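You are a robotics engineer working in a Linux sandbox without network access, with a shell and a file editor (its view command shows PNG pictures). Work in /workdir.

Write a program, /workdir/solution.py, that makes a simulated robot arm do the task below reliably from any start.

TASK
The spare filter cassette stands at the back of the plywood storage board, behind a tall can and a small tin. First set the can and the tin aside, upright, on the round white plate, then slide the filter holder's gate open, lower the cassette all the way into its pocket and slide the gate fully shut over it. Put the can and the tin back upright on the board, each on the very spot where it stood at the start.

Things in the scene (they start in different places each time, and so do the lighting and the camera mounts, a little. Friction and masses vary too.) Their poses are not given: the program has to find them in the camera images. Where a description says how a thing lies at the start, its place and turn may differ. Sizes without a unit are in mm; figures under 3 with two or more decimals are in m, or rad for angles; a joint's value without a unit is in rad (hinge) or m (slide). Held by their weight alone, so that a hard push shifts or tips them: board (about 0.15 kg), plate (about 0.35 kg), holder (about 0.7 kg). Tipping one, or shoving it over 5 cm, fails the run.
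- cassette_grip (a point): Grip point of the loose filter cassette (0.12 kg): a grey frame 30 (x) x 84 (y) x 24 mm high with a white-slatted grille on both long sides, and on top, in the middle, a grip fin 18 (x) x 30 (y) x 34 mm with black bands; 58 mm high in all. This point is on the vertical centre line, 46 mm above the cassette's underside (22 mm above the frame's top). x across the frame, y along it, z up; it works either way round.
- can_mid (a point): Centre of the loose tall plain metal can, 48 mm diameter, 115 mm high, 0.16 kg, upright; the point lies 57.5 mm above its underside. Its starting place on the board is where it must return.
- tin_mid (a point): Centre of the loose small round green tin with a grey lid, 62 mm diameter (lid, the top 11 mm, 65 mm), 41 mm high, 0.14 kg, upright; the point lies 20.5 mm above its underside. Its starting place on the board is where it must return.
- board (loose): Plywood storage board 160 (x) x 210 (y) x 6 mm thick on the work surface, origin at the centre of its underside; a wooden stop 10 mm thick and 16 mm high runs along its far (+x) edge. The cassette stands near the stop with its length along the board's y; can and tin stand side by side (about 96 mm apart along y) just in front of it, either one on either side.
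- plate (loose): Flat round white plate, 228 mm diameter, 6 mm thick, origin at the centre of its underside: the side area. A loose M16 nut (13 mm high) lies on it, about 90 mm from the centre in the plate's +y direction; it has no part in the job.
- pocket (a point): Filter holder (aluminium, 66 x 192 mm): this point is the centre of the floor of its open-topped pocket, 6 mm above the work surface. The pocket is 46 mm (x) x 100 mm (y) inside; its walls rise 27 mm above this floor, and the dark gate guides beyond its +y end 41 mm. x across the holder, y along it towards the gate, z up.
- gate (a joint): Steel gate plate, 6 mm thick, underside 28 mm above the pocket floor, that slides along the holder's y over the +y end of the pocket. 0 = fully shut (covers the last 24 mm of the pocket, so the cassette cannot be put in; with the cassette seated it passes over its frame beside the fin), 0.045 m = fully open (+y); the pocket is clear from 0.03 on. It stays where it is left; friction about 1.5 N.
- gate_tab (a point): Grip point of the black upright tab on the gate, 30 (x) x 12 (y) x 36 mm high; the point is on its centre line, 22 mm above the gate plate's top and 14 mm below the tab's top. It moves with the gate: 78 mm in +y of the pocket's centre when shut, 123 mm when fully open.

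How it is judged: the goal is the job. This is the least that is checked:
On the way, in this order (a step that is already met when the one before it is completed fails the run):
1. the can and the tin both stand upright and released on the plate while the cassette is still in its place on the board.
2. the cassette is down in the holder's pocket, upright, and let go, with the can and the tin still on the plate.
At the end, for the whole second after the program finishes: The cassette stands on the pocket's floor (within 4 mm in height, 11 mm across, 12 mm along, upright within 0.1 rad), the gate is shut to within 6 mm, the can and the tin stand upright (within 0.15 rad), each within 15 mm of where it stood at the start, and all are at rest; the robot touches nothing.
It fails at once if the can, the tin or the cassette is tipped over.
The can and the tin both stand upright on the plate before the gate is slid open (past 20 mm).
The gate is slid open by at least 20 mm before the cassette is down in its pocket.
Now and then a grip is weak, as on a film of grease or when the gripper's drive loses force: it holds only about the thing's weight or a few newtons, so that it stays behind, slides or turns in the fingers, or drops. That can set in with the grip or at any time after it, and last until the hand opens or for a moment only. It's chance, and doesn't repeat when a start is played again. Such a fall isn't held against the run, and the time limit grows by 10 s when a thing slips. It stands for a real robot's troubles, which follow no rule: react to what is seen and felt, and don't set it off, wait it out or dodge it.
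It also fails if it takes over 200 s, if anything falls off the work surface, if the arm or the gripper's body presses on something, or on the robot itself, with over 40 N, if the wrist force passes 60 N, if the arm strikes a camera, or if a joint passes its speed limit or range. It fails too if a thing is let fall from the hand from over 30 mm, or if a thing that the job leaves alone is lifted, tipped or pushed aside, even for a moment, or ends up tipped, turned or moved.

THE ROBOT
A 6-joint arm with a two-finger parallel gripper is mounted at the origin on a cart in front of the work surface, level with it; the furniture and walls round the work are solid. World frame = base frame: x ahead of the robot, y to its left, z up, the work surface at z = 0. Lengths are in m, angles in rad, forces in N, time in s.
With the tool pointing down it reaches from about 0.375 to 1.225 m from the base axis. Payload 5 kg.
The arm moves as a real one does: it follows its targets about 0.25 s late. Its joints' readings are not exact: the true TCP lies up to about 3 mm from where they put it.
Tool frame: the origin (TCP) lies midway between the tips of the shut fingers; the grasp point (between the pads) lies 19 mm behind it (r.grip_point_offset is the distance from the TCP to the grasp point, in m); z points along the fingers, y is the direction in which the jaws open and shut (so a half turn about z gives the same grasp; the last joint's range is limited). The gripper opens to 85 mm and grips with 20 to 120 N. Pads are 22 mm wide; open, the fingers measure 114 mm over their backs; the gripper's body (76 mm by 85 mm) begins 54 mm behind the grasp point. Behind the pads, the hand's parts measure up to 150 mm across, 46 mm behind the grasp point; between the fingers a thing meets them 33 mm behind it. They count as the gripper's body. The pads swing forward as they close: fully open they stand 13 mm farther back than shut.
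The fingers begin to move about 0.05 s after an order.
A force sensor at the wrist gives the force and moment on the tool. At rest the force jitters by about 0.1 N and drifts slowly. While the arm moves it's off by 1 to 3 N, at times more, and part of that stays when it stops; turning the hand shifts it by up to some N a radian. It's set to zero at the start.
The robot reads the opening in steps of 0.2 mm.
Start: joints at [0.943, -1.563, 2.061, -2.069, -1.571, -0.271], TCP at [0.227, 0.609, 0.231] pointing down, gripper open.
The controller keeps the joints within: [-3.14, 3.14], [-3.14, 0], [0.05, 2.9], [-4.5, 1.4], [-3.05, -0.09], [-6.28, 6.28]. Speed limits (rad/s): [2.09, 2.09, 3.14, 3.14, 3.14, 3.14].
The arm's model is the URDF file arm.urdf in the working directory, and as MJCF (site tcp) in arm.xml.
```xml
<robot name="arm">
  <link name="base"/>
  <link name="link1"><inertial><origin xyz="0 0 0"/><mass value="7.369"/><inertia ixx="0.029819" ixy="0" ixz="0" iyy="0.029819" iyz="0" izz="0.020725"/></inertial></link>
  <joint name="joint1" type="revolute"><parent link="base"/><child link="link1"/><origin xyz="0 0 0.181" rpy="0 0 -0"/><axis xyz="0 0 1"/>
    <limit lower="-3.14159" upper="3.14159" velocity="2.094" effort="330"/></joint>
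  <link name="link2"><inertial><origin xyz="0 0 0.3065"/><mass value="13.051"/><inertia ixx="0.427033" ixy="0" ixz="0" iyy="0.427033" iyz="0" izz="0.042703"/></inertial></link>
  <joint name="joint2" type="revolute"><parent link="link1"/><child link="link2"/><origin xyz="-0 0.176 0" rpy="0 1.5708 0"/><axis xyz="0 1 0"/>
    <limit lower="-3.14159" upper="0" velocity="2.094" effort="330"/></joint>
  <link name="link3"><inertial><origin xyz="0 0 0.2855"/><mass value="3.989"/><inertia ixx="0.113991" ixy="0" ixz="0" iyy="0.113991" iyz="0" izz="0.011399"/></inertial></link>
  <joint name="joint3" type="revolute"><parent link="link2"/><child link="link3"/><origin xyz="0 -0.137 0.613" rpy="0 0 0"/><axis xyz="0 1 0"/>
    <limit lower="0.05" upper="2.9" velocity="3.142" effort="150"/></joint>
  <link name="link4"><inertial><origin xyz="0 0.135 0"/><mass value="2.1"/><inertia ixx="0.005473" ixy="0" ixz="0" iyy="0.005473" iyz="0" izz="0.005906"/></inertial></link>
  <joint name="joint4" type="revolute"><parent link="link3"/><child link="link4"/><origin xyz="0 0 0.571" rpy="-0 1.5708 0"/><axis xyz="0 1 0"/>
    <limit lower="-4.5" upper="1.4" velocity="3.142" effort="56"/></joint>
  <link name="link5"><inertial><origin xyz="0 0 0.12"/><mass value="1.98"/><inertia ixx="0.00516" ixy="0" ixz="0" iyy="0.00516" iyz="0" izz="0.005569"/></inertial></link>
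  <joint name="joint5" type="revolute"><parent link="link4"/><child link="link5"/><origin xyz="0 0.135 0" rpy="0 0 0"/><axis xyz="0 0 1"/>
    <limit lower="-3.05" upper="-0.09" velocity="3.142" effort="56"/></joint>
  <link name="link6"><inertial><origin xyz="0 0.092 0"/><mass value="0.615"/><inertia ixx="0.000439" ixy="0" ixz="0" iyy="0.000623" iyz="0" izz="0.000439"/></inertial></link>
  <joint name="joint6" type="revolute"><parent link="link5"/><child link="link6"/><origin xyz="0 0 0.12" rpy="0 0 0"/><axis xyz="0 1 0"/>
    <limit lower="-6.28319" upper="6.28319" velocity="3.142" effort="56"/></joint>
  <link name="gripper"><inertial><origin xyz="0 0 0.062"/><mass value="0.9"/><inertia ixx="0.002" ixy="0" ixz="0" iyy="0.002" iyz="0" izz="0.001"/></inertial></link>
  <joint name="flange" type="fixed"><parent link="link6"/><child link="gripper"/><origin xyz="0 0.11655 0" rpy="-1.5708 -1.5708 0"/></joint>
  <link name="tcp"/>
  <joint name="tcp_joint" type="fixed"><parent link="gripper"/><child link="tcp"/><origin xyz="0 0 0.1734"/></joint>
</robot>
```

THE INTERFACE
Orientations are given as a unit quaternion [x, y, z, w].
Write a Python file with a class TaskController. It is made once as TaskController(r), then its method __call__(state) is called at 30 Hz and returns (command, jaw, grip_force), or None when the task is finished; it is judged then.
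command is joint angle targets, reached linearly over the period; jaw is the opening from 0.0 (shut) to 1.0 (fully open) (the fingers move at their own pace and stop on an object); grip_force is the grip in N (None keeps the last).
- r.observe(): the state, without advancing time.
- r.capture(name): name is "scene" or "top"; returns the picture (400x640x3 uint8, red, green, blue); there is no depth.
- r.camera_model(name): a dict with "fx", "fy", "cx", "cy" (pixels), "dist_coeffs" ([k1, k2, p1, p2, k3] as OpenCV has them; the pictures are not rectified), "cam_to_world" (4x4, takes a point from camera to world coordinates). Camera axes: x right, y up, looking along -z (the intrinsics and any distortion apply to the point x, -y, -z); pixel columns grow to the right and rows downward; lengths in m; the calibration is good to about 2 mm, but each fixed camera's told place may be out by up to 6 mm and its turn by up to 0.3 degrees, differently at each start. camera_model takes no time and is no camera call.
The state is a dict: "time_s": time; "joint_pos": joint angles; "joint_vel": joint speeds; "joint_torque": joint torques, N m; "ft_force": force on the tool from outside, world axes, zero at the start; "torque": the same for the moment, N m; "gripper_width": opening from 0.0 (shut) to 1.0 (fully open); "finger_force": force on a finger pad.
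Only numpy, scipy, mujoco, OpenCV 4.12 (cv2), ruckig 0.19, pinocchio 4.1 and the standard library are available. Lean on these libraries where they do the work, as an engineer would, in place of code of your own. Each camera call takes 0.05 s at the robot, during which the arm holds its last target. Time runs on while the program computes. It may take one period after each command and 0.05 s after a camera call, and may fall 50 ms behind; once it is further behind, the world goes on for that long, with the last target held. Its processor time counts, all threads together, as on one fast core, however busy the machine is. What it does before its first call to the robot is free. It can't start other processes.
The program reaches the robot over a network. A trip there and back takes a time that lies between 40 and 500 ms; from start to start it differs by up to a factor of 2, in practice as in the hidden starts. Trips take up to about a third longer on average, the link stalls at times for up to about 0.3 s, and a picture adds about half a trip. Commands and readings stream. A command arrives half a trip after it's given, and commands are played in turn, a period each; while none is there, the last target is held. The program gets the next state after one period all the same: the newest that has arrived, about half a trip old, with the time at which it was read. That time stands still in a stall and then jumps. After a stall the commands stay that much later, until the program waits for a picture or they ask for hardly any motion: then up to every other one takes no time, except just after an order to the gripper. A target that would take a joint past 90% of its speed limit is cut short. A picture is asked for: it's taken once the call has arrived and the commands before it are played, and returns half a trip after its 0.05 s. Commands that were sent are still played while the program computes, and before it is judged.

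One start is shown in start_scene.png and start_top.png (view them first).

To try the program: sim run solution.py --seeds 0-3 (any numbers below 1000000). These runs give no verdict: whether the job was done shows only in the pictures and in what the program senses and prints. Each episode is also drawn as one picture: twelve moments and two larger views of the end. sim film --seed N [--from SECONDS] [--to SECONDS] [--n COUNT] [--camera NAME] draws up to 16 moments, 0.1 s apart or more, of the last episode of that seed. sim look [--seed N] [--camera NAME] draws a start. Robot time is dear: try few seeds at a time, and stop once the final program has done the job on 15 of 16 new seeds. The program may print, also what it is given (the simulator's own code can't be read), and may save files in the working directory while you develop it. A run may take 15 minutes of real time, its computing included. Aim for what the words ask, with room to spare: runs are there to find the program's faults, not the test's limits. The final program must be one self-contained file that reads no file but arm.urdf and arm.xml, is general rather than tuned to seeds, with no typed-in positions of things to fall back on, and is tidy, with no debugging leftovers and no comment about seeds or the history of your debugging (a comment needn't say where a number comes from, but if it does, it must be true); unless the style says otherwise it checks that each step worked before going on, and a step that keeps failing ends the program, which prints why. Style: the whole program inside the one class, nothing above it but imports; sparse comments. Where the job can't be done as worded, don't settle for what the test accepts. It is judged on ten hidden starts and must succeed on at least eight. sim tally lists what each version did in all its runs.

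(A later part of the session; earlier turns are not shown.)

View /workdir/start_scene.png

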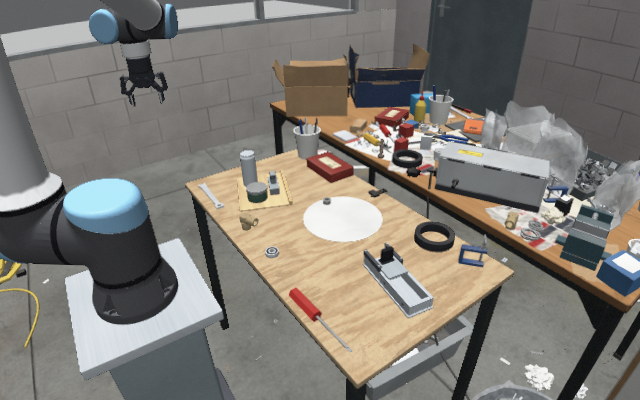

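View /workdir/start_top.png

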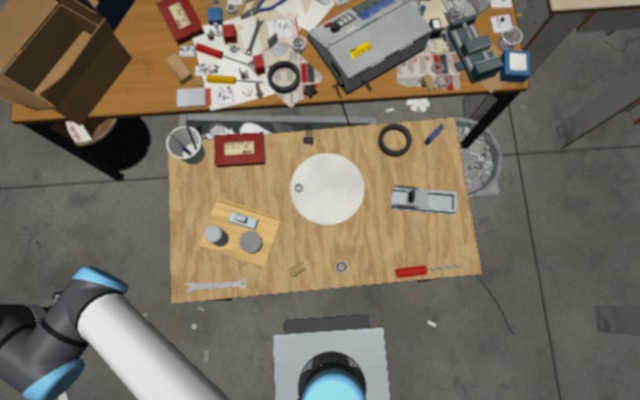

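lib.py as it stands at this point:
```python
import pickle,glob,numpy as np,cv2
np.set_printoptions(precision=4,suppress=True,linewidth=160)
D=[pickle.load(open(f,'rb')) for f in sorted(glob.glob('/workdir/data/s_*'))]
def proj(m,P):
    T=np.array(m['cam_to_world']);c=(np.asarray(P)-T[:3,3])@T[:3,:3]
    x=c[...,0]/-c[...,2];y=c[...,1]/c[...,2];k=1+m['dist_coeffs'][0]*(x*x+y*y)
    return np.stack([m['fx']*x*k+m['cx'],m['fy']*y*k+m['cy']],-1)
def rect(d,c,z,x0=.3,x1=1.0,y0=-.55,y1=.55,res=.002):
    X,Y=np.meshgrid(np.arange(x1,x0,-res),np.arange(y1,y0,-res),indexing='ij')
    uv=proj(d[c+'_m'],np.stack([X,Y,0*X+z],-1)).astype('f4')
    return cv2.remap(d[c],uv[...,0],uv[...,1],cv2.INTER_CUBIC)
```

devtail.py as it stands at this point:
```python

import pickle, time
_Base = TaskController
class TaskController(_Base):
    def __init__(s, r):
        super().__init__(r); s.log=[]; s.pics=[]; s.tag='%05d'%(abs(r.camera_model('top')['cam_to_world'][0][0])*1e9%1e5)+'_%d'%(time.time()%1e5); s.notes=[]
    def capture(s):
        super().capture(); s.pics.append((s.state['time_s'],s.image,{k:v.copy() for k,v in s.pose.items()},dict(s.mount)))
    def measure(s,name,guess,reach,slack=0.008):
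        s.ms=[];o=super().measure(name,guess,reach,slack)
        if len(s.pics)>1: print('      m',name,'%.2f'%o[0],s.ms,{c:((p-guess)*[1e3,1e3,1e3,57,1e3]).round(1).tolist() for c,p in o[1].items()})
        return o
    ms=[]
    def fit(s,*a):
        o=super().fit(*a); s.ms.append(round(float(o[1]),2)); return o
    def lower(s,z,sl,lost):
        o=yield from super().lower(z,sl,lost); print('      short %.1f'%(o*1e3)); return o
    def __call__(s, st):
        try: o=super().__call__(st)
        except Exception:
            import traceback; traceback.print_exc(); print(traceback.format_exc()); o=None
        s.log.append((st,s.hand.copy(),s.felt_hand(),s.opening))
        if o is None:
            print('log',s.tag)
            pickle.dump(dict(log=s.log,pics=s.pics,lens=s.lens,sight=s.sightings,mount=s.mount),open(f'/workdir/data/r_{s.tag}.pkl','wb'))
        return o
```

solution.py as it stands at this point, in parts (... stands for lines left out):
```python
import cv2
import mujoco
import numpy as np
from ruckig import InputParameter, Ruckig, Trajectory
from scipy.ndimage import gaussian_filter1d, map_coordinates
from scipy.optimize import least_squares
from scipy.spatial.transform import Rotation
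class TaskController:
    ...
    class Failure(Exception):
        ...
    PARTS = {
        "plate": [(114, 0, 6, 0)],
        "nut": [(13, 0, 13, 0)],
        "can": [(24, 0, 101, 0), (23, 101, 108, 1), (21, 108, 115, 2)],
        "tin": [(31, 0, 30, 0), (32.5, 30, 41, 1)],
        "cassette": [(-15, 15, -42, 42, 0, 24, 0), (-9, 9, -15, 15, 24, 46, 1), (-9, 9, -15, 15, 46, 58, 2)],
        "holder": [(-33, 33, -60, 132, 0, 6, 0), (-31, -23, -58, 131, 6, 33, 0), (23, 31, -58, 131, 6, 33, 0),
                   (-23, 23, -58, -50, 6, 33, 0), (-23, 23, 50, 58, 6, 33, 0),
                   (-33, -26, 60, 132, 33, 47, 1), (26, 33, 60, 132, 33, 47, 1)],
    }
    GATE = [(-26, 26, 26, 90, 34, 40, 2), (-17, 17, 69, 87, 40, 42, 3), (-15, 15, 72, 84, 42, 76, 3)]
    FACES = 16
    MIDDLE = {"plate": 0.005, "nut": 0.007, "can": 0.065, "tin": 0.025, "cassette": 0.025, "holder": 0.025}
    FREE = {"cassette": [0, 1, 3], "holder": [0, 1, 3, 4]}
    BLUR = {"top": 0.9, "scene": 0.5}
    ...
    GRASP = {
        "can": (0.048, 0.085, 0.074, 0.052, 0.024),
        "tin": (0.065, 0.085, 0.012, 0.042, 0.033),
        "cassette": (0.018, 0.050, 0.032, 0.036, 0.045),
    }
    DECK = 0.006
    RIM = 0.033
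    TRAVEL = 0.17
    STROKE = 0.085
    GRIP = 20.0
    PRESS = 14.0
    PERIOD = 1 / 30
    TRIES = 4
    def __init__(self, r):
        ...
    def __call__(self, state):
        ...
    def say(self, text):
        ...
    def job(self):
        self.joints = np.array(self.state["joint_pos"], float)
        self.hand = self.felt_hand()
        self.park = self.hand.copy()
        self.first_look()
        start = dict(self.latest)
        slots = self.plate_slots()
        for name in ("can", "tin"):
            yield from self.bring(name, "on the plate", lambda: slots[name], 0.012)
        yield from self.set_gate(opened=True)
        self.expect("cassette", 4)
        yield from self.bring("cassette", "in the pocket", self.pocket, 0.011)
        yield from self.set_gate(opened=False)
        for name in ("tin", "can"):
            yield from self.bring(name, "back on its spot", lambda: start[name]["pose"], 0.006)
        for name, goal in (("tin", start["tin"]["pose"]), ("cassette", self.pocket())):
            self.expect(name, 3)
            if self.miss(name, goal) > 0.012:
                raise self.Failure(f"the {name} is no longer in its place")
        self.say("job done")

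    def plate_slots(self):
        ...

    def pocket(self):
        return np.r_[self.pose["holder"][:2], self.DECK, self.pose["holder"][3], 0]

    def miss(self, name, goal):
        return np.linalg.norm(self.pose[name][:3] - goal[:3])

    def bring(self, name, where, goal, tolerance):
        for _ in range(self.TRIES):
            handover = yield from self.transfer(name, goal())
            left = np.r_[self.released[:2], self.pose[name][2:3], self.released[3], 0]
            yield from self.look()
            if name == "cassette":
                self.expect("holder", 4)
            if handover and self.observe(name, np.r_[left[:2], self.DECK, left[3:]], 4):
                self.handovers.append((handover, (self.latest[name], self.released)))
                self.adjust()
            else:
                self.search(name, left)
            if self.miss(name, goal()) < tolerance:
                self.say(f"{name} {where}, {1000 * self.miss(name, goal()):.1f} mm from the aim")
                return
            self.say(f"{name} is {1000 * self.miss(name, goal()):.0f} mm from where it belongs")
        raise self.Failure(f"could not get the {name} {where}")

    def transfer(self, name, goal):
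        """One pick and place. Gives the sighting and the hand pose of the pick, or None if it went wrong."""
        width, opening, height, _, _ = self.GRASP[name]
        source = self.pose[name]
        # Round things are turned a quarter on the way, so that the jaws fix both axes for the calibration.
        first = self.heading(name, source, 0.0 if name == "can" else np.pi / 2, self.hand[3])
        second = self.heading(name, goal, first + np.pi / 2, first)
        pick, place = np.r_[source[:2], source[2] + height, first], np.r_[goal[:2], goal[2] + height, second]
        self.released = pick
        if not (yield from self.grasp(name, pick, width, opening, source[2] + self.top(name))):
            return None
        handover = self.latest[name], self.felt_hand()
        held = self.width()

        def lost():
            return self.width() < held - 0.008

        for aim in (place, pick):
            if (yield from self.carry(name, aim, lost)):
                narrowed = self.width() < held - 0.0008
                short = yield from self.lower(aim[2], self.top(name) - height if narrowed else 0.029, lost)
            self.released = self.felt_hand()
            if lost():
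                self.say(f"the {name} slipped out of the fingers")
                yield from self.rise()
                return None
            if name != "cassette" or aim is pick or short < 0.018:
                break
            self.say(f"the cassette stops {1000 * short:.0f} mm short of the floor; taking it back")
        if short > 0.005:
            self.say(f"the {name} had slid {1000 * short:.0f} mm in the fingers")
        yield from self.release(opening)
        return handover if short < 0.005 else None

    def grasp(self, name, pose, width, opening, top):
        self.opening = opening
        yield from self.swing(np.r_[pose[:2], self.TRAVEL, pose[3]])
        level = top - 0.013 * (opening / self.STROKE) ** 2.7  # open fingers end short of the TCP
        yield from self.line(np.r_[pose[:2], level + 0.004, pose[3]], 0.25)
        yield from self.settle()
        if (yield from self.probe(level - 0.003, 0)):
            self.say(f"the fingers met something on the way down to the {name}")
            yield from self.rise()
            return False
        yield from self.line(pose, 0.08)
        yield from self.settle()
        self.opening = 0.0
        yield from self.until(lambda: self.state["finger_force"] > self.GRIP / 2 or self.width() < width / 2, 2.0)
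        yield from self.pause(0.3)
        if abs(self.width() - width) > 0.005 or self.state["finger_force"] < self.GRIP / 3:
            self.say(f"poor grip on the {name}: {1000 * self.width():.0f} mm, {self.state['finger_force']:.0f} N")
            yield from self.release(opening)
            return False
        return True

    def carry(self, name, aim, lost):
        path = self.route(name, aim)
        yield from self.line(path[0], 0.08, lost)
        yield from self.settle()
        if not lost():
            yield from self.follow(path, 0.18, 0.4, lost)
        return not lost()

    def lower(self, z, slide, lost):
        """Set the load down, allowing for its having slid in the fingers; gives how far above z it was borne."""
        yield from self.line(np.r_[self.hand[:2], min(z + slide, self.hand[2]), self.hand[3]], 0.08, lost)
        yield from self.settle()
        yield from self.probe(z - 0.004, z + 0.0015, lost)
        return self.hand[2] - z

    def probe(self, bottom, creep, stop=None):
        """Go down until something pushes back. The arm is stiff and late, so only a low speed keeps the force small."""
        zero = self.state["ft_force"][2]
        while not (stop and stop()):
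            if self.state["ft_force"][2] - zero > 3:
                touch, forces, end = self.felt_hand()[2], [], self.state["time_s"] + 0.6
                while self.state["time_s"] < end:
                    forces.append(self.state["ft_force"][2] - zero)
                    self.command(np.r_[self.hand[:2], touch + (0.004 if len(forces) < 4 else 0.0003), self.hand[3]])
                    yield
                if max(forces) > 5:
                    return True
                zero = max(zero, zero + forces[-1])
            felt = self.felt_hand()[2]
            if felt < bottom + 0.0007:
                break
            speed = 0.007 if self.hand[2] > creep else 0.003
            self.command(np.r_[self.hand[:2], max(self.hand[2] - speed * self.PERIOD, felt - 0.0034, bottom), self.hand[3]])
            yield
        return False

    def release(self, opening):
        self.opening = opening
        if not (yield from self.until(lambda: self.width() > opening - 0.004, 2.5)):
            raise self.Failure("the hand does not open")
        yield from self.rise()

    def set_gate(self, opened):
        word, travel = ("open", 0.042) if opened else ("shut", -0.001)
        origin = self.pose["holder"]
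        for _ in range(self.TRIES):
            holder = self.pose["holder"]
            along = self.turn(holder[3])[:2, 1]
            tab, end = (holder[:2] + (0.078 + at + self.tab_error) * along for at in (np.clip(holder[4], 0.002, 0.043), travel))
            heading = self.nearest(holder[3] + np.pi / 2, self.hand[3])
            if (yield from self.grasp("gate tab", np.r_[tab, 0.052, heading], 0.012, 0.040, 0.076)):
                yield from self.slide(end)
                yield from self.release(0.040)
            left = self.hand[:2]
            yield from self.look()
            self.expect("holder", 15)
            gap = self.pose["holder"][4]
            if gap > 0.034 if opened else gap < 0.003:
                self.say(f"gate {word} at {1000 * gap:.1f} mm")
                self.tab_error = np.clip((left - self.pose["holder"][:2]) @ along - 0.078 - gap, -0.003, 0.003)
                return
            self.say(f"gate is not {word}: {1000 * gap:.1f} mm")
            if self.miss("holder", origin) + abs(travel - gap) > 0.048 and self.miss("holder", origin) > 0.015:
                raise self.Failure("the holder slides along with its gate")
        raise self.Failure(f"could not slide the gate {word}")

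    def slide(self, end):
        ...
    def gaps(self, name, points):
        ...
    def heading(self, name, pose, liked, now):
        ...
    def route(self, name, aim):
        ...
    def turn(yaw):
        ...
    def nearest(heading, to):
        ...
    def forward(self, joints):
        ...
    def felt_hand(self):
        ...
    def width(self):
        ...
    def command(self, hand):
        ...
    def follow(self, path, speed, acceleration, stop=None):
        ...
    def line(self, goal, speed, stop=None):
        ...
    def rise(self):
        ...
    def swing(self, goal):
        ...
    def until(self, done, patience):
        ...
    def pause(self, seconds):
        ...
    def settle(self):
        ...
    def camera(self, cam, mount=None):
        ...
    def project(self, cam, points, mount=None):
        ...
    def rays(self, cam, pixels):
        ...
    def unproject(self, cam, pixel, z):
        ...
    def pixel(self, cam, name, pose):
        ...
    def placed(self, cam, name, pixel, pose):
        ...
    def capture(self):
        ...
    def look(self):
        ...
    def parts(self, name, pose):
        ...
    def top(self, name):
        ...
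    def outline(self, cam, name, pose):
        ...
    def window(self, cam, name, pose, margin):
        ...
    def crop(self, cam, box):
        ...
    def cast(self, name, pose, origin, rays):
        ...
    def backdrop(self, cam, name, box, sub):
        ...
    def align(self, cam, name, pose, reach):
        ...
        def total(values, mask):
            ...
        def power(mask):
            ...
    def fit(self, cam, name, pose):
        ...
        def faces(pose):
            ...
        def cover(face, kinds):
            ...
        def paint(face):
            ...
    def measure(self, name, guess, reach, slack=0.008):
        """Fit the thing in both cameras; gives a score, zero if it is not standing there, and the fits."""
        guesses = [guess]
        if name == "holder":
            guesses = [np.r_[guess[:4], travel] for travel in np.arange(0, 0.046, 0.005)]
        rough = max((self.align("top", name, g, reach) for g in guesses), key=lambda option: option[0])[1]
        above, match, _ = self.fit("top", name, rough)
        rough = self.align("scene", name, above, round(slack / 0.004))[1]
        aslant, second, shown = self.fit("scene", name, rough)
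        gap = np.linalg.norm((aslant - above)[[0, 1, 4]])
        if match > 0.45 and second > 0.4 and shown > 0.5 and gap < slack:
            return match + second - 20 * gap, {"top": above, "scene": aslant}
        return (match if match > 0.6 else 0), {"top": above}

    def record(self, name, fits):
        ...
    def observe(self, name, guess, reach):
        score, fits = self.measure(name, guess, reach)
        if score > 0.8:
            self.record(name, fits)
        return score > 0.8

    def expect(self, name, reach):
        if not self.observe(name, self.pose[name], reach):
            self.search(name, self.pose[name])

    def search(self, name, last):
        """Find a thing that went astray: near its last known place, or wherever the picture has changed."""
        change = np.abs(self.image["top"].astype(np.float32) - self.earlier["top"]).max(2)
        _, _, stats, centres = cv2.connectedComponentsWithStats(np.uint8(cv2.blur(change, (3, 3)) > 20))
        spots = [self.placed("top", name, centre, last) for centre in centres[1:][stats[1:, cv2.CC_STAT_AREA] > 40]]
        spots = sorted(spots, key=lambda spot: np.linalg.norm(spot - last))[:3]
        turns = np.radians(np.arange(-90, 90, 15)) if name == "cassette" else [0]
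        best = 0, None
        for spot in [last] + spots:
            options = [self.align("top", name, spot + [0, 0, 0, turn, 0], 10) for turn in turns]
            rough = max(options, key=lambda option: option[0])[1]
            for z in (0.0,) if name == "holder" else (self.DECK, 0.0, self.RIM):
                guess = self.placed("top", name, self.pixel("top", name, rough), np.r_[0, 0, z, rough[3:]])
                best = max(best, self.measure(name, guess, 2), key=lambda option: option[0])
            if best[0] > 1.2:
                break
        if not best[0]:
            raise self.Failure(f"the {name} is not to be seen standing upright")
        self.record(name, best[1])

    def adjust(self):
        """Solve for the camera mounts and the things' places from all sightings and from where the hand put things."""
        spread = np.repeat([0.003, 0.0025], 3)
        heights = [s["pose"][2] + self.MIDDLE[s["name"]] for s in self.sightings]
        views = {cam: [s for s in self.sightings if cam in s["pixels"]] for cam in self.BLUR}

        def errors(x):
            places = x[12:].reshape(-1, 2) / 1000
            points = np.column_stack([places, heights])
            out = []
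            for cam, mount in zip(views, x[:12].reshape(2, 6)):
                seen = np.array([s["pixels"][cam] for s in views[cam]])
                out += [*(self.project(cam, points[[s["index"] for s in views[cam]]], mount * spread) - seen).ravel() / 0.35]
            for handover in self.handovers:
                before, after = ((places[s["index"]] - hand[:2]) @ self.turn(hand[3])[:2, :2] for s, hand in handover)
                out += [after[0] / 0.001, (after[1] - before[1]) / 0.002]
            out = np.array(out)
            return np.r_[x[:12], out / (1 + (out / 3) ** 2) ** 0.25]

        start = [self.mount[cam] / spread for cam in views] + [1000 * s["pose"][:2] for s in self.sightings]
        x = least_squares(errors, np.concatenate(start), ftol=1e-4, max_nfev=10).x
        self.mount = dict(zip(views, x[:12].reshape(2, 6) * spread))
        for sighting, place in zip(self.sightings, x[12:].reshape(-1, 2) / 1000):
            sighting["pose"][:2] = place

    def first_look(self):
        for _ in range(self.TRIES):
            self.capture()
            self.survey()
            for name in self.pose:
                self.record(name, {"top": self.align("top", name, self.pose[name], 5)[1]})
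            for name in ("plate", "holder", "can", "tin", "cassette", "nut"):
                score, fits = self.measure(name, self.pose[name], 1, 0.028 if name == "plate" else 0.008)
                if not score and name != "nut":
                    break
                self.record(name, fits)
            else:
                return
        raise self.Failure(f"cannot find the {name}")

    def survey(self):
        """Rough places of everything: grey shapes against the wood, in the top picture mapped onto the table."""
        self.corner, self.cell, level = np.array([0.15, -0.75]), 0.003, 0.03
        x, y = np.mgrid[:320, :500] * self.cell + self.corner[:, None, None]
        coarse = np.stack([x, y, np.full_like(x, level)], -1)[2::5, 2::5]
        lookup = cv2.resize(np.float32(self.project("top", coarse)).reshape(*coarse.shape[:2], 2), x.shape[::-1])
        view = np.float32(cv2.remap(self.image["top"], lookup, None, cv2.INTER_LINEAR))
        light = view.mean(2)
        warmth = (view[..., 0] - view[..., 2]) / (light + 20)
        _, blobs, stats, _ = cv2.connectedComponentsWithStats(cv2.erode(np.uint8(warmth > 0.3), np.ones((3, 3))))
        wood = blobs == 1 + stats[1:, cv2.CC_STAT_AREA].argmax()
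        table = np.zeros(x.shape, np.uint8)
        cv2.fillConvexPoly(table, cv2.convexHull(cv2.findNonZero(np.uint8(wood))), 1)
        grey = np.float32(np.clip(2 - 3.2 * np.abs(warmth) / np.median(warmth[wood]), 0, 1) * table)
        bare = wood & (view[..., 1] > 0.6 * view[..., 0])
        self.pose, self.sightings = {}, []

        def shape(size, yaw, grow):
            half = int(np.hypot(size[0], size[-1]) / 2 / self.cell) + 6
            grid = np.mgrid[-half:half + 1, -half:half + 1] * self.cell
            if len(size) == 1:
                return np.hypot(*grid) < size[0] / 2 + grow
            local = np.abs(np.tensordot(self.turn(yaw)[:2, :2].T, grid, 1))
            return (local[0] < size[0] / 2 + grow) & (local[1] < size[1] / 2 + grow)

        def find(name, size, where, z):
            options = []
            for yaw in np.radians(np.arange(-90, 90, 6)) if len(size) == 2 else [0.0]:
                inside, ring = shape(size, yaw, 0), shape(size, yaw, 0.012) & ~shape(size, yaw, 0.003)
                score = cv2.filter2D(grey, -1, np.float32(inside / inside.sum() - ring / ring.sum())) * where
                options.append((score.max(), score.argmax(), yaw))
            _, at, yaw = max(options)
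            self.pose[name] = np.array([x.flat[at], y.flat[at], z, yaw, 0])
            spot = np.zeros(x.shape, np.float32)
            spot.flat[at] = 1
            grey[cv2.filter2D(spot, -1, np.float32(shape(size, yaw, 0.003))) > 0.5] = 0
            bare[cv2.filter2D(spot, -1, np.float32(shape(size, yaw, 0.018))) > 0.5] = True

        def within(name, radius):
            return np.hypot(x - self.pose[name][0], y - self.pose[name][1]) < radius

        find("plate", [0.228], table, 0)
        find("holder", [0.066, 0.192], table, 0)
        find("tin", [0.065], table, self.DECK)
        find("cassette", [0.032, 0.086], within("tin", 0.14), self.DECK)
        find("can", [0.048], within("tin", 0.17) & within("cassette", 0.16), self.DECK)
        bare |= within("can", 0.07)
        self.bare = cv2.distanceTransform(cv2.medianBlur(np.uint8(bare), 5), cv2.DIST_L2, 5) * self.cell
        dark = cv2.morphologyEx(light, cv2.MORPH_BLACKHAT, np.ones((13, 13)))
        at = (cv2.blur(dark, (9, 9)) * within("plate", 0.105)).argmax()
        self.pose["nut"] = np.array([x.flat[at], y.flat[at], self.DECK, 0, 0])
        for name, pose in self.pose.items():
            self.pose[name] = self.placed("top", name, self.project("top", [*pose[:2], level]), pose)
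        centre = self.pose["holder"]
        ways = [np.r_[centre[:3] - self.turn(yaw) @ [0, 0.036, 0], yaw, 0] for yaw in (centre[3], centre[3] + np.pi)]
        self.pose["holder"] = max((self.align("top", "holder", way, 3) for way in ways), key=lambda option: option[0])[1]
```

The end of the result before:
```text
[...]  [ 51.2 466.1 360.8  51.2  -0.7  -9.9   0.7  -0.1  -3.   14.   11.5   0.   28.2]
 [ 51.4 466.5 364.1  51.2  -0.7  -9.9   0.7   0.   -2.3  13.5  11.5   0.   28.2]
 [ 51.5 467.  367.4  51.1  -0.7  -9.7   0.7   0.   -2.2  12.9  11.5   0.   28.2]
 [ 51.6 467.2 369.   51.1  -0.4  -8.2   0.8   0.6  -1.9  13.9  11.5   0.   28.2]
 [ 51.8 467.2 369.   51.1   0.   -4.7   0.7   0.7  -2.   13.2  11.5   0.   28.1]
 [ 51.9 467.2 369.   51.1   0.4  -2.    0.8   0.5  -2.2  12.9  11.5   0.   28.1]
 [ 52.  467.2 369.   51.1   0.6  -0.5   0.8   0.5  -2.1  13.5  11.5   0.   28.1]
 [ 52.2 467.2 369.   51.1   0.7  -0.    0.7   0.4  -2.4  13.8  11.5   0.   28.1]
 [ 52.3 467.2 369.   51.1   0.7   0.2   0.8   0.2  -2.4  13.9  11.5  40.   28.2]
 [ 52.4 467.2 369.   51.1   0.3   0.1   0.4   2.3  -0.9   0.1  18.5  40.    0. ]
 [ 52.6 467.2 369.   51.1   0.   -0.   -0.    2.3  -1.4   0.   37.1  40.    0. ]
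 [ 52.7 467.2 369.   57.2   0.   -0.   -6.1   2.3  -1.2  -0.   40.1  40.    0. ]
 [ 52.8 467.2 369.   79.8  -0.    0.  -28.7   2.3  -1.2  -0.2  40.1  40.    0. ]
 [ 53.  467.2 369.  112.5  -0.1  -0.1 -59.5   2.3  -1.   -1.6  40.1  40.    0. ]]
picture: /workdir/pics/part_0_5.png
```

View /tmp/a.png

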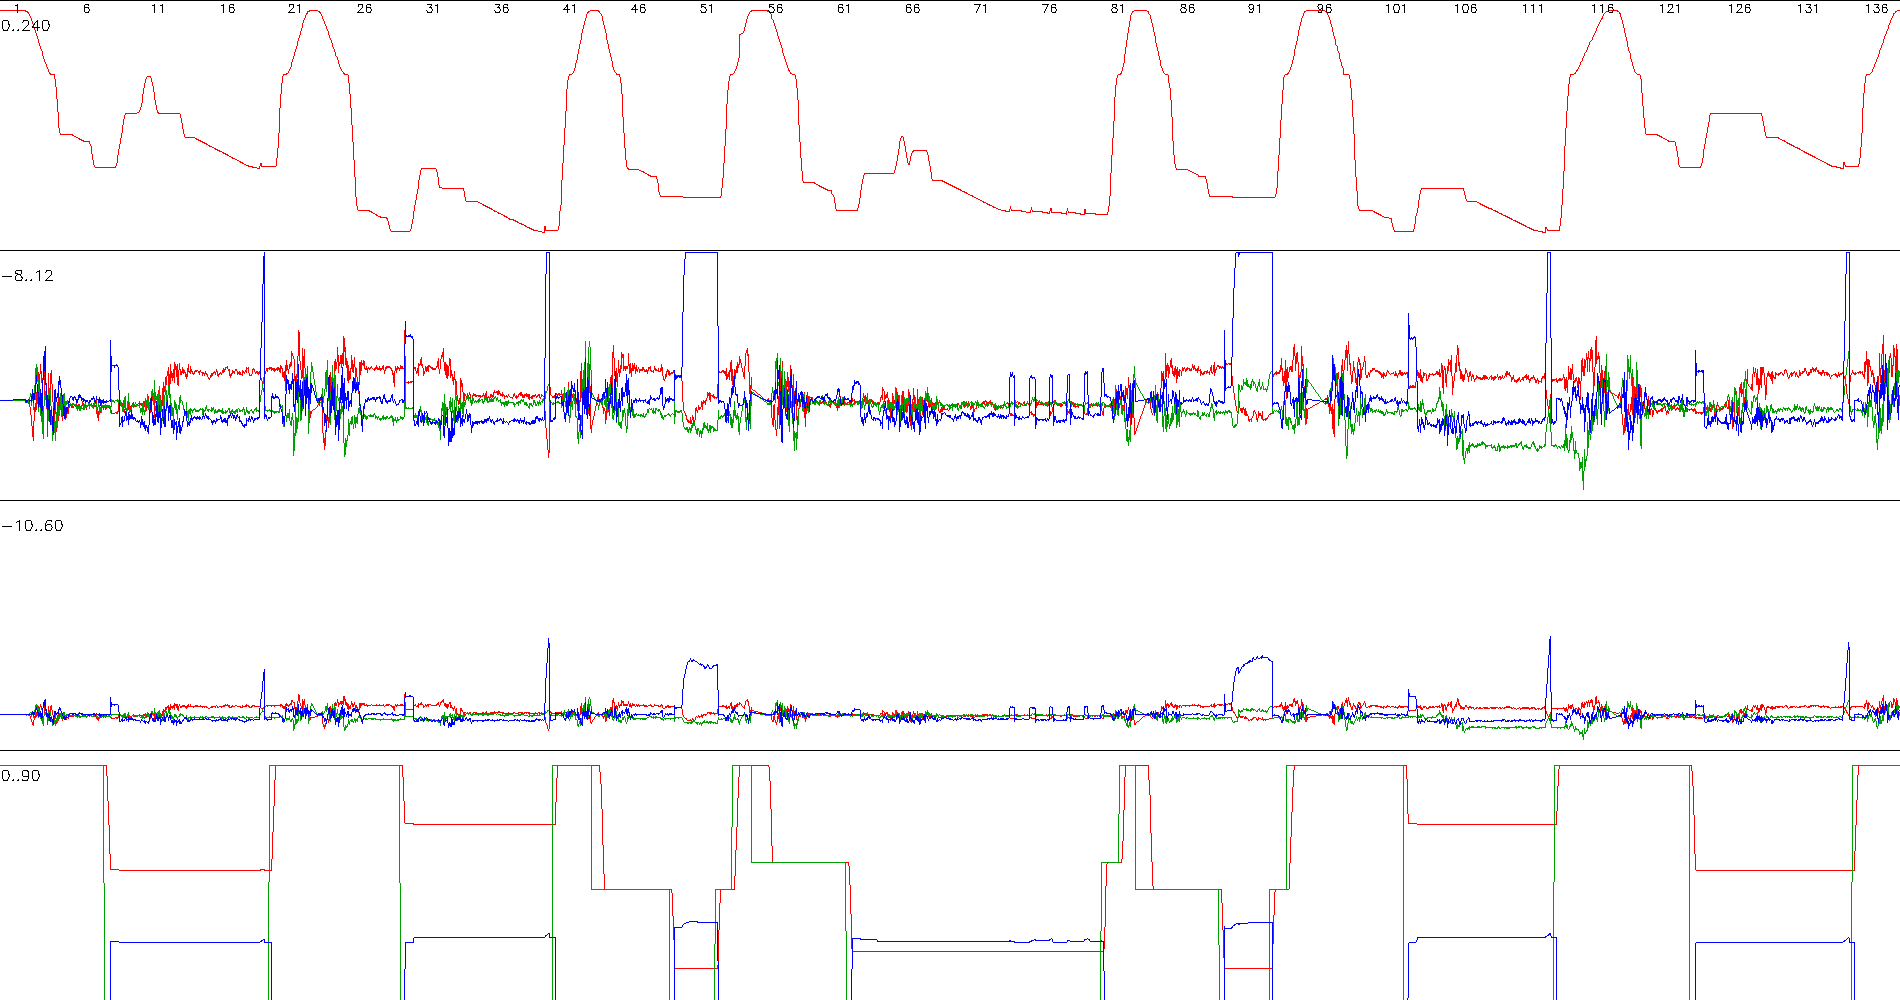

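```bash
cd /workdir; python - <<'E'
s=open('solution.py').read()
def rep(a,b):
    global s
    assert s.count(a)==1,(s.count(a),a)
    s=s.replace(a,b)
def between(a,b,new):
    global s
    i=s.index(a);j=s.index(b,i);s=s[:i]+new+s[j:]
between("    def probe(","    def release(",'''    def probe(self, bottom, creep, stop=None):
        """Go down until something pushes back. The arm is stiff and late, so only a low speed keeps the force small."""
        zero = self.state["ft_force"][2]
        while not (stop and stop()):
            felt = self.felt_hand()[2]
            if self.state["ft_force"][2] - zero > 5:
                for relief in [0.004] * 3 + [0.0003] * 12:
                    self.command(np.r_[self.hand[:2], felt + relief, self.hand[3]])
                    yield
                return True
            if felt < bottom + 0.0007:
                break
            speed = 0.007 if self.hand[2] > creep else 0.003
            self.command(np.r_[self.hand[:2], max(self.hand[2] - speed * self.PERIOD, felt - 0.0034, bottom), self.hand[3]])
            yield
        return False

''')
between("    def bring(","    def carry(",'''    def bring(self, name, where, goal, tolerance):
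        self.expect(name, 3)
        for attempt in range(self.TRIES):
            handover = yield from self.transfer(name, goal(), wary=attempt > 0)
            left = np.r_[self.released[:2], self.DECK, self.released[3], 0]
            yield from self.look()
            if name == "cassette":
                self.expect("holder", 4)
            if handover and self.observe(name, left, 4):
                self.handovers.append((handover, (self.latest[name], self.released)))
                self.adjust()
            else:
                self.search(name, left)
            if self.miss(name, goal()) < tolerance:
                self.say(f"{name} {where}, {1000 * self.miss(name, goal()):.1f} mm from the aim")
                return
            self.say(f"{name} is {1000 * self.miss(name, goal()):.0f} mm from where it belongs")
        raise self.Failure(f"could not get the {name} {where}")

    def transfer(self, name, goal, wary):
        """One pick and place. Gives the sighting and the hand pose of the pick, or None if it went wrong."""
        width, opening, height, _, _ = self.GRASP[name]
        source = self.pose[name]
        # Round things are turned a quarter on the way, so that the jaws fix both axes for the calibration.
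        first = self.heading(name, source, 0.0 if name == "can" else np.pi / 2, self.hand[3])
        second = self.heading(name, goal, first + np.pi / 2, first)
        pick, place = np.r_[source[:2], source[2] + height, first], np.r_[goal[:2], goal[2] + height, second]
        self.released = pick
        if not (yield from self.grasp(name, pick, width, opening, source[2] + self.top(name), wary)):
            return None
        handover, held = (self.latest[name], self.felt_hand()), self.width()

        def lost():
            return self.width() < held - 0.008

        for aim in (place, pick):
            yield from self.carry(name, aim, lost)
            by_the_neck = self.width() < held - 0.0008
            short = yield from self.lower(aim[2], self.top(name) - height if by_the_neck else 0.029, lost)
            self.released = self.felt_hand()
            if lost():
                self.say(f"the {name} slipped out of the fingers")
                self.command(self.hand + [0, 0, 0.003, 0])
                yield from self.rise()
                return None
            if name != "cassette" or aim is pick or short < self.RIM - self.DECK - 0.003:
                break
            self.say(f"the cassette stops {1000 * short:.0f} mm short of the floor; taking it back")
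        if abs(short) > 0.003:
            self.say(f"the {name} has slid in the fingers ({1000 * short:.0f} mm at set-down)")
        yield from self.release(opening)
        yield from self.rise()
        return handover if short < 0.005 else None

    def grasp(self, name, pose, width, opening, top, wary):
        self.opening = opening
        level = top - 0.013 * (opening / self.STROKE) ** 2.7  # open fingers end short of the TCP
        yield from self.swing(np.r_[pose[:2], max(self.TRAVEL, top + 0.04), pose[3]])
        yield from self.line(np.r_[pose[:2], level + 0.004, pose[3]], 0.25)
        yield from self.settle()
        if (yield from self.probe(pose[2] if wary else level - 0.003, 0)):
            self.say(f"the fingers met something on the way down to the {name}")
            yield from self.rise()
            return False
        yield from self.line(pose, 0.08)
        yield from self.settle()
        for _ in range(2):
            self.opening = 0.0
            yield from self.until(lambda: self.state["finger_force"] > self.GRIP / 2 or self.width() < width / 2, 1.5)
            yield from self.pause(0.3)
            if abs(self.width() - width) < 0.005 and self.state["finger_force"] > self.GRIP / 2:
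                return True
            self.say(f"poor grip on the {name}: {1000 * self.width():.0f} mm, {self.state['finger_force']:.0f} N")
            yield from self.release(opening)
        yield from self.rise()
        return False

''')
between("    def carry(","    def lower(",'''    def carry(self, name, aim, lost):
        path = self.route(name, aim)
        yield from self.line(path[0], 0.08)
        yield from self.settle()
        yield from self.follow(path, 0.18, 0.4, lost)

''')
rep('''        yield from self.line(np.r_[self.hand[:2], min(z + slide, self.hand[2]), self.hand[3]], 0.08, lost)
        yield from self.settle()
        yield from self.probe(z - 0.004, z + 0.0015, lost)
''','''        if not (yield from self.line(np.r_[self.hand[:2], z + slide, self.hand[3]], 0.08, lost)):
            yield from self.settle()
            yield from self.probe(z - 0.004, z + 0.0015, lost)
''')
rep('''            raise self.Failure("the hand does not open")
        yield from self.rise()
''','''            raise self.Failure("the hand does not open")
''')
rep('''0.012, 0.040, 0.076)):
                yield from self.slide(end)
                yield from self.release(0.040)
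''','''0.012, 0.040, 0.076, False)):
                yield from self.slide(end)
                yield from self.release(0.040)
                yield from self.rise()
''')
rep('''        self.expect("cassette", 4)
''','')
rep("self.pocket, 0.011)","self.pocket, 0.012)")
rep("return (match if match > 0.6 else 0), {\"top\": above}","return (match if match > 0.5 else 0), {\"top\": above}, shown < 0.7")
rep('''{"top": above, "scene": aslant}''','''{"top": above, "scene": aslant}, True''')
rep('''        """Fit the thing in both cameras; gives a score, zero if it is not standing there, and the fits."""''',
'''        """Fit the thing in both cameras. Gives a score, the fits, and whether the scene camera bears it out or is blind."""''')
rep('''        score, fits = self.measure(name, guess, reach)
        if score > 0.8:
            self.record(name, fits)
        return score > 0.8''','''        score, fits, agreed = self.measure(name, guess, reach)
        found = score > (0 if agreed else 0.8)
        if found:
            self.record(name, fits)
        return found''')
rep("score, fits = self.measure(name, self.pose[name], 1,","score, fits, _ = self.measure(name, self.pose[name], 1,")
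between("    def search(","    def adjust(",'''    def search(self, name, last):
        """Find a thing that went astray: where it stood, where the hand left it, or where the picture has changed."""
        change = np.abs(np.float32(self.image["top"]) - self.earlier.get("top", 0)).max(2)
        _, _, stats, centres = cv2.connectedComponentsWithStats(np.uint8(cv2.blur(change, (3, 3)) > 15))
        spots = [self.placed("top", name, centre, last) for centre in centres[1:][stats[1:, cv2.CC_STAT_AREA] > 40]]
        spots = [last] + sorted(spots, key=lambda spot: np.linalg.norm(spot - last))[:3]
        turns = np.radians(np.arange(-90, 90, 15)) if name == "cassette" else [0]
        guesses = [self.pose[name], last]
        for spot in spots:
            for reach in (3, 10):
                options = [self.align("top", name, spot + [0, 0, 0, turn, 0], reach) for turn in turns]
                guesses.append(max(options, key=lambda option: option[0])[1])
        rough = max((self.fit("top", name, guess) for guess in guesses), key=lambda fit: fit[1])[0]
        levels = (0.0,) if name == "holder" else (self.DECK, 0.0, self.RIM)
        guesses = [self.placed("top", name, self.pixel("top", name, rough), np.r_[0, 0, z, rough[3:]]) for z in levels]
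        options = [self.measure(name, guess, 0) for guess in guesses]
        score, fits, _ = max(options, key=lambda option: option[0] * (len(option[1]) > 1))
        if not score:
            raise self.Failure(f"the {name} is not to be seen standing upright")
        self.record(name, fits)

''')
open('solution.py','w').write(s)
E
cat > t5.py <<'E'
from lib import *
from solution import TaskController as T
from multiprocessing import Pool
import time,sys
class R:
    def __init__(s,d): s.d=d
    def camera_model(s,c): return s.d['lens'][c]
def run(f):
    d=pickle.load(open(f,'rb'));P=d['pics'];rng=np.random.default_rng(1);out=[]
    for k in range(1,len(P)-1):
        before,after=P[k][2],P[k+1][2]
        for n in ('can','tin','cassette'):
            if np.linalg.norm(before[n][:2]-after[n][:2])>.05:
              for rep in range(2):
                v=T(R(d));v.mount=dict(P[k+1][3]);v.earlier,v.image=P[k-1][1],P[k][1]
                v.pose={m:p.copy() for m,p in after.items()};v.pose[n]=before[n].copy();v.adjust=lambda:0
                last=after[n]+np.r_[rng.normal(0,.02*(1+rep),2),0,rng.normal(0,.4),0]
                t=time.process_time()
                try:
                    v.search(n,last);e=v.pose[n]-after[n];e[3]=T.nearest(e[3],0)*(n=='cassette')
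                    bad=np.abs(e[:3]).max()>.003 or abs(e[3])>.06
                    out.append('%s %.1fs %s'%(n,time.process_time()-t,'BAD %s'%(e*1e3).round(1) if bad else ''))
                except T.Failure as x: out.append(n+' FAIL')
    return f,out
for f,o in Pool(4).map(run,sorted(glob.glob('data/r_*_19*'))): print(f,o)
E
OMP_NUM_THREADS=1 python t5.py
```

```text
data/r_09219_19025.pkl ['can 1.0s ', 'can 1.0s ', 'tin 0.8s ', 'tin 0.8s BAD [ 0.8  1.6 -6.   0.   0. ]', 'cassette 3.3s BAD [  77.6  294.5   27.  -293.9    0. ]', 'cassette 3.2s BAD [  82.6  290.6   27.  -338.1    0. ]', 'tin 0.7s ', 'tin 0.7s ']
data/r_34256_19025.pkl ['can 0.9s ', 'can 1.0s ', 'tin 0.7s ', 'tin 0.7s ', 'cassette 3.0s BAD [-292.9  323.7    0.  -738.3    0. ]', 'cassette 2.2s BAD [-300.1  317.8    0.  -737.9    0. ]', 'tin 0.5s ', 'tin 0.6s ']
data/r_34256_19301.pkl ['can 0.9s ', 'can 0.9s ', 'tin 0.8s ', 'tin 0.8s ', 'cassette 3.5s BAD [-283.6  359.4    0.  -740.7    0. ]', 'cassette 3.4s BAD [-291.6  352.8    0.  -739.8    0. ]', 'tin 0.8s ', 'tin 0.8s ']
data/r_40553_19025.pkl ['can 1.1s ', 'can 1.0s ', 'tin 0.8s ', 'tin 0.8s ', 'cassette FAIL', 'cassette FAIL', 'tin 0.7s ', 'tin 0.8s ']
data/r_56179_19025.pkl ['can 0.7s ', 'can 0.6s ', 'tin 0.4s ', 'tin 0.4s ']
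data/r_56179_19301.pkl ['can 1.0s ', 'can 1.0s ', 'tin 0.7s ', 'tin 0.7s ', 'cassette 3.3s BAD [-415.2  650.3    0.  -795.8    0. ]', 'cassette 3.4s BAD [-413.9  651.6    0.  -830.4    0. ]', 'tin 0.7s ', 'tin 0.7s ']
data/r_57168_19301.pkl ['can 0.9s ', 'can 1.0s ', 'tin 0.7s ', 'tin 0.7s ', 'cassette 3.2s BAD [-254.1  660.     0.   574.2    0. ]', 'cassette 3.2s BAD [-254.8  660.9    0.   633.8    0. ]', 'tin 0.8s ', 'tin 0.8s ']
data/r_73185_19301.pkl ['can 1.0s ', 'can 1.0s ', 'tin 0.7s ', 'tin 0.8s ', 'cassette 3.6s BAD [ -1.6  -2.1   0.  -64.9   0. ]', 'cassette FAIL', 'tin 0.5s ', 'tin 0.5s ']
```

```bash
cd /workdir; python - <<'E'
s=open('solution.py').read()
def between(a,b,new):
    global s
    i=s.index(a);j=s.index(b,i);s=s[:i]+new+s[j:]
between('        change = np.abs(np.float32(self.image','        levels = ','''        change = np.abs(np.float32(self.image["top"]) - self.earlier.get("top", 0)).max(2)
        blobs, _ = cv2.findContours(np.uint8(cv2.blur(change, (3, 3)) > 18), cv2.RETR_EXTERNAL, cv2.CHAIN_APPROX_NONE)
        spots = [self.pose[name], last]
        for blob in (blob for blob in blobs if cv2.contourArea(blob) > 30):
            a, b, c, _ = (self.placed("top", name, p, last) for p in cv2.boxPoints(cv2.minAreaRect(blob)))
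            spot, short = (a + c) / 2, min(a - b, c - b, key=np.linalg.norm)
            spot[3] = np.arctan2(short[1], short[0]) if name == "cassette" else last[3]
            if np.linalg.norm(spot[:2] - last[:2]) < 0.2 and self.on_table(spot):
                spots.append(spot)
        turns = (-0.35, 0, 0.35) if name == "cassette" else (0,)
        guesses = spots + [max((self.align("top", name, spot + [0, 0, 0, turn, 0], reach) for turn in turns),
                               key=lambda option: option[0])[1] for spot in spots for reach in (3, 10)]
        rough = max((self.fit("top", name, guess) for guess in guesses), key=lambda fit: fit[1])[0]
''')
s=s.replace('''    def adjust(self):''','''    def on_table(self, pose):
        return map_coordinates(self.table, ((pose[:2] - self.corner) / self.cell)[:, None], order=0)[0] > 0

    def adjust(self):''')
s=s.replace("        self.pose, self.sightings = {}, []\n","        self.table, self.pose, self.sightings = table, {}, []\n")
open('solution.py','w').write(s)
s=open('t5.py').read()
s=s.replace("v=T(R(d));","v=T(R(d));v.image=P[0][1];v.survey();")
open('t5.py','w').write(s)
E
OMP_NUM_THREADS=1 python t5.py
```

```text
data/r_09219_19025.pkl ['can 0.9s ', 'can 1.0s ', 'tin 0.7s ', 'tin 0.7s BAD [ 0.8  1.5 -6.   0.   0. ]', 'cassette 1.5s ', 'cassette 1.5s ', 'tin 0.6s ', 'tin 0.6s ']
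data/r_34256_19025.pkl ['can 0.8s ', 'can 0.8s ', 'tin 0.7s ', 'tin 0.6s ', 'cassette 1.4s ', 'cassette 1.4s ', 'tin 0.7s ', 'tin 0.8s ']
data/r_34256_19301.pkl ['can 0.8s ', 'can 0.8s ', 'tin 0.7s ', 'tin 0.7s ', 'cassette 1.4s ', 'cassette 1.4s ', 'tin 0.7s ', 'tin 0.8s ']
data/r_40553_19025.pkl ['can 0.8s ', 'can 0.8s ', 'tin 0.6s ', 'tin 0.6s ', 'cassette 1.2s ', 'cassette 1.2s ', 'tin 0.7s ', 'tin 0.6s ']
data/r_56179_19025.pkl ['can 0.7s ', 'can 0.9s ', 'tin 0.5s ', 'tin 0.4s ']
data/r_56179_19301.pkl ['can 0.8s ', 'can 1.0s ', 'tin 0.6s ', 'tin 0.6s ', 'cassette 1.5s ', 'cassette 1.5s ', 'tin 0.7s ', 'tin 0.7s ']
data/r_57168_19301.pkl ['can 0.8s ', 'can 0.9s ', 'tin 0.7s ', 'tin 0.7s ', 'cassette 1.5s ', 'cassette 1.2s ', 'tin 0.6s ', 'tin 0.6s ']
data/r_73185_19301.pkl ['can 0.9s ', 'can 0.9s ', 'tin 0.7s ', 'tin 0.7s ', 'cassette 1.3s ', 'cassette 1.4s ', 'tin 0.7s ', 'tin 0.8s ']
```

```bash
cd /workdir; python - <<'E'
s=open('devtail.py').read()
s=s.replace("if len(s.pics)>1: print('      m'","if len(s.pics)>1 and (o[0]<1.3 or reach==0): print('      m'")
open('devtail.py','w').write(s)
E
cat > inject.py <<'E'

_Dev = TaskController
class TaskController(_Dev):
    def __init__(s, r):
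        super().__init__(r); rng=np.random.default_rng(int(s.tag[:5])); s.n=-1; s.tick=None
        s.plan={int(k):int(rng.integers(45,130)) for k in rng.choice(5,2,replace=False)}
    def carry(s,name,aim,lost):
        s.n+=1; s.tick=0; s.w=s.width(); s.nm=name
        yield from super().carry(name,aim,lost)
    def __call__(s, st):
        o=super().__call__(st)
        if o and s.tick is not None and s.n in s.plan:
            s.tick+=1; k=s.tick-s.plan[s.n]
            if k==0: s.say(f'INJECT drop {s.nm} at {s.hand.round(3)}')
            if 0<=k<7 and o[1]==0: o=(o[0],(s.w+.002)/.085,o[2])
        return o
E
cat solution.py devtail.py inject.py > dev.py; time sim run dev.py --seeds 8-11
```

```text
seed 8: ran (134.01 s, 5.12 s of it while the program computed)
  peaks (forces smoothed over 0.04 s; joint_speed as a share of its limit): {'wrist_N': 23.77, 'joint_speed': 0.62}
  printed:
          short 0.2
      21.8 s  can on the plate, 2.4 mm from the aim
      30.4 s  INJECT drop tin at [ 0.555  0.059  0.079 -1.745]
          short 56.1
      30.9 s  the tin slipped out of the fingers
          m tin 1.80 [0.93, 0.9] {'top': [0.3, -0.0, 0.0, 0.0, 0.0], 'scene': [0.4, -1.3, 0.0, 0.0, 0.0]}
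          m tin 1.68 [0.93, 0.9] {'top': [0.5, -0.0, 0.0, 0.0, 0.0], 'scene': [4.3, 6.4, 0.0, 0.0, 0.0]}
          m tin 0.92 [0.92, 0.45] {'top': [-0.0, -0.1, 0.0, 0.0, 0.0]}
      33.5 s  tin is 376 mm from where it belongs
          short 0.8
      56.4 s  tin on the plate, 2.1 mm from the aim
      68.6 s  gate open at 39.7 mm
      79.4 s  INJECT drop cassette at [ 0.51   0.265  0.072 -0.129]
          short 29.0
      80.2 s  the cassette slipped out of the fingers
          m cassette 0.64 [0.64, 0.35] {'top': [0.2, 0.1, 0.0, -0.2, 0.0]}
          m cassette 0.63 [0.63, 0.35] {'top': [-0.4, -0.6, 0.0, -0.0, 0.0]}
          m cassette 0.64 [0.64, 0.31] {'top': [-0.1, -0.1, 0.0, -0.1, 0.0]}
      82.2 s  cassette in the pocket, 10.5 mm from the aim
      93.7 s  the gate is not following: [ 1.6  5.3 14.2] N
      96.8 s  gate is not shut: 7.6 mm
     108.0 s  gate is not shut: 7.5 mm
     119.8 s  gate is not shut: 6.8 mm
     131.6 s  gate is not shut: 6.4 mm
     131.6 s  giving up: could not slide the gate shut
    log 10572_19729
seed 9: ran (172.91 s, 4.4 s of it while the program computed)
  peaks (forces smoothed over 0.04 s; joint_speed as a share of its limit): {'wrist_N': 18.88, 'joint_speed': 0.67}
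  printed:
          short 0.1
      23.5 s  can on the plate, 3.4 mm from the aim
      33.3 s  INJECT drop tin at [ 0.407 -0.342  0.079 -1.597]
          short 54.8
      33.9 s  the tin slipped out of the fingers
          m tin 1.80 [0.94, 0.88] {'top': [0.1, -0.1, 0.0, 0.0, 0.0], 'scene': [0.6, -1.0, 0.0, 0.0, 0.0]}
          m tin 1.72 [0.94, 0.89] {'top': [0.1, -0.2, 0.0, 0.0, 0.0], 'scene': [3.5, 4.2, 0.0, 0.0, 0.0]}
          m tin 0.92 [0.92, 0.24] {'top': [-0.2, 0.5, 0.0, 0.0, 0.0]}
      36.8 s  tin is 572 mm from where it belongs
          short 0.8
      61.7 s  tin on the plate, 1.7 mm from the aim
      75.3 s  gate open at 40.7 mm
          short 0.3
      96.5 s  cassette in the pocket, 0.7 mm from the aim
     110.2 s  gate shut at -0.3 mm
     120.2 s  INJECT drop tin at [ 0.441  0.09   0.06  -1.702]
          short 42.0
     120.8 s  the tin slipped out of the fingers
          m tin 0.93 [0.93, 0.87] {'top': [0.0, -0.0, 0.0, 0.0, 0.0]}
          m tin 1.76 [0.93, 0.88] {'top': [0.1, -0.0, 0.0, 0.0, 0.0], 'scene': [-0.5, -2.3, 0.0, 0.0, 0.0]}
          m tin 0.91 [0.91, 0.49] {'top': [-0.3, -0.2, 0.0, 0.0, 0.0]}
     123.6 s  tin is 460 mm from where it belongs
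          short 0.1
     148.1 s  tin back on its spot, 0.6 mm from the aim
          short 0.9
     170.5 s  can back on its spot, 1.3 mm from the aim
     170.5 s  job done
    log 23384_19730
seed 10: ran (176.47 s, 5.03 s of it while the program computed)
  peaks (forces smoothed over 0.04 s; joint_speed as a share of its limit): {'wrist_N': 23.48, 'joint_speed': 0.66}
  printed:
          short 0.4
      24.7 s  can on the plate, 5.1 mm from the aim
      34.9 s  INJECT drop tin at [ 0.464 -0.209  0.062  0.997]
          short 42.0
      35.5 s  the tin slipped out of the fingers
          m tin 1.72 [0.88, 0.87] {'top': [0.1, -0.0, 0.0, 0.0, 0.0], 'scene': [1.0, -1.3, 0.0, 0.0, 0.0]}
          m tin 1.63 [0.88, 0.88] {'top': [0.2, -0.2, 0.0, 0.0, 0.0], 'scene': [4.7, 5.0, 0.0, 0.0, 0.0]}
          m tin 0.86 [0.86, 0.49] {'top': [-0.4, 0.3, 0.0, 0.0, 0.0]}
      38.2 s  tin is 497 mm from where it belongs
          short 0.6
      62.3 s  tin on the plate, 3.0 mm from the aim
      75.7 s  gate open at 40.5 mm
      86.9 s  INJECT drop cassette at [ 0.564 -0.063  0.096 -0.106]
          short 56.7
      87.5 s  the cassette slipped out of the fingers
          m cassette 1.59 [0.91, 0.84] {'top': [-0.0, 0.0, 0.0, 0.1, 0.0], 'scene': [-3.9, -6.8, 0.0, -1.3, 0.0]}
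          m cassette 1.75 [0.91, 0.84] {'top': [0.0, -0.0, 0.0, 0.1, 0.0], 'scene': [0.1, 0.0, 0.0, -0.8, 0.0]}
          m cassette 0.89 [0.89, -0.03] {'top': [-0.2, 0.6, 0.0, 0.2, 0.0]}
      89.8 s  cassette is 107 mm from where it belongs
          short 0.3
     113.0 s  cassette in the pocket, 1.0 mm from the aim
     126.9 s  gate shut at -1.1 mm
          short 0.4
     150.6 s  tin back on its spot, 1.1 mm from the aim
          short 0.7
     173.9 s  can back on its spot, 2.4 mm from the aim
     173.9 s  job done
    log 02332_19730
seed 11: ran (165.51 s, 4.06 s of it while the program computed)
  peaks (forces smoothed over 0.04 s; joint_speed as a share of its limit): {'wrist_N': 22.73, 'joint_speed': 0.65}
  printed:
          short 0.1
      22.3 s  can on the plate, 1.8 mm from the aim
          short 0.8
      44.4 s  tin on the plate, 3.4 mm from the aim
      56.5 s  gate open at 40.5 mm
      63.8 s  poor grip on the cassette: 18 mm, 6 N
          short 0.6
      78.2 s  cassette in the pocket, 1.8 mm from the aim
      91.0 s  gate shut at -0.5 mm
     103.1 s  INJECT drop tin at [ 0.569  0.039  0.06  -3.141]
          short 29.0
     103.6 s  the tin slipped out of the fingers
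          m tin 1.76 [0.91, 0.88] {'top': [0.1, 0.0, 0.0, 0.0, 0.0], 'scene': [0.3, -1.6, 0.0, 0.0, 0.0]}
          m tin 1.65 [0.91, 0.89] {'top': [0.2, -0.1, 0.0, 0.0, 0.0], 'scene': [4.4, 6.1, 0.0, 0.0, 0.0]}
          m tin 0.89 [0.89, 0.49] {'top': [-0.4, 0.1, 0.0, 0.0, 0.0]}
     107.0 s  tin is 17 mm from where it belongs
     117.1 s  INJECT drop tin at [ 0.581  0.048  0.06  -1.733]
          short 42.0
     117.7 s  the tin slipped out of the fingers
          m tin 1.77 [0.92, 0.88] {'top': [0.0, 0.0, 0.0, 0.0, 0.0], 'scene': [0.6, -0.7, 0.0, 0.0, 0.0]}
          m tin 1.65 [0.92, 0.89] {'top': [0.1, -0.1, 0.0, 0.0, 0.0], 'scene': [4.5, 6.5, 0.0, 0.0, 0.0]}
          m tin 0.89 [0.89, 0.49] {'top': [-0.5, 0.2, 0.0, 0.0, 0.0]}
     120.7 s  tin is 18 mm from where it belongs
          short 0.5
     142.0 s  tin back on its spot, 0.8 mm from the aim
          short 0.8
     163.1 s  can back on its spot, 1.5 mm from the aim
          m tin 0.94 [0.94, 0.68] {'top': [-0.2, 0.2, 0.0, 0.0, 0.0]}
     163.1 s  job done
    log 66091_19729
seed 8 drawn, picture: /workdir/pics/film_26_8.png
seed 9 drawn, picture: /workdir/pics/film_26_9.png
seed 10 drawn, picture: /workdir/pics/film_26_10.png
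seed 11 drawn, picture: /workdir/pics/film_26_11.png
4 run

real	4m2.642s
user	0m0.054s
sys	0m0.001s
```

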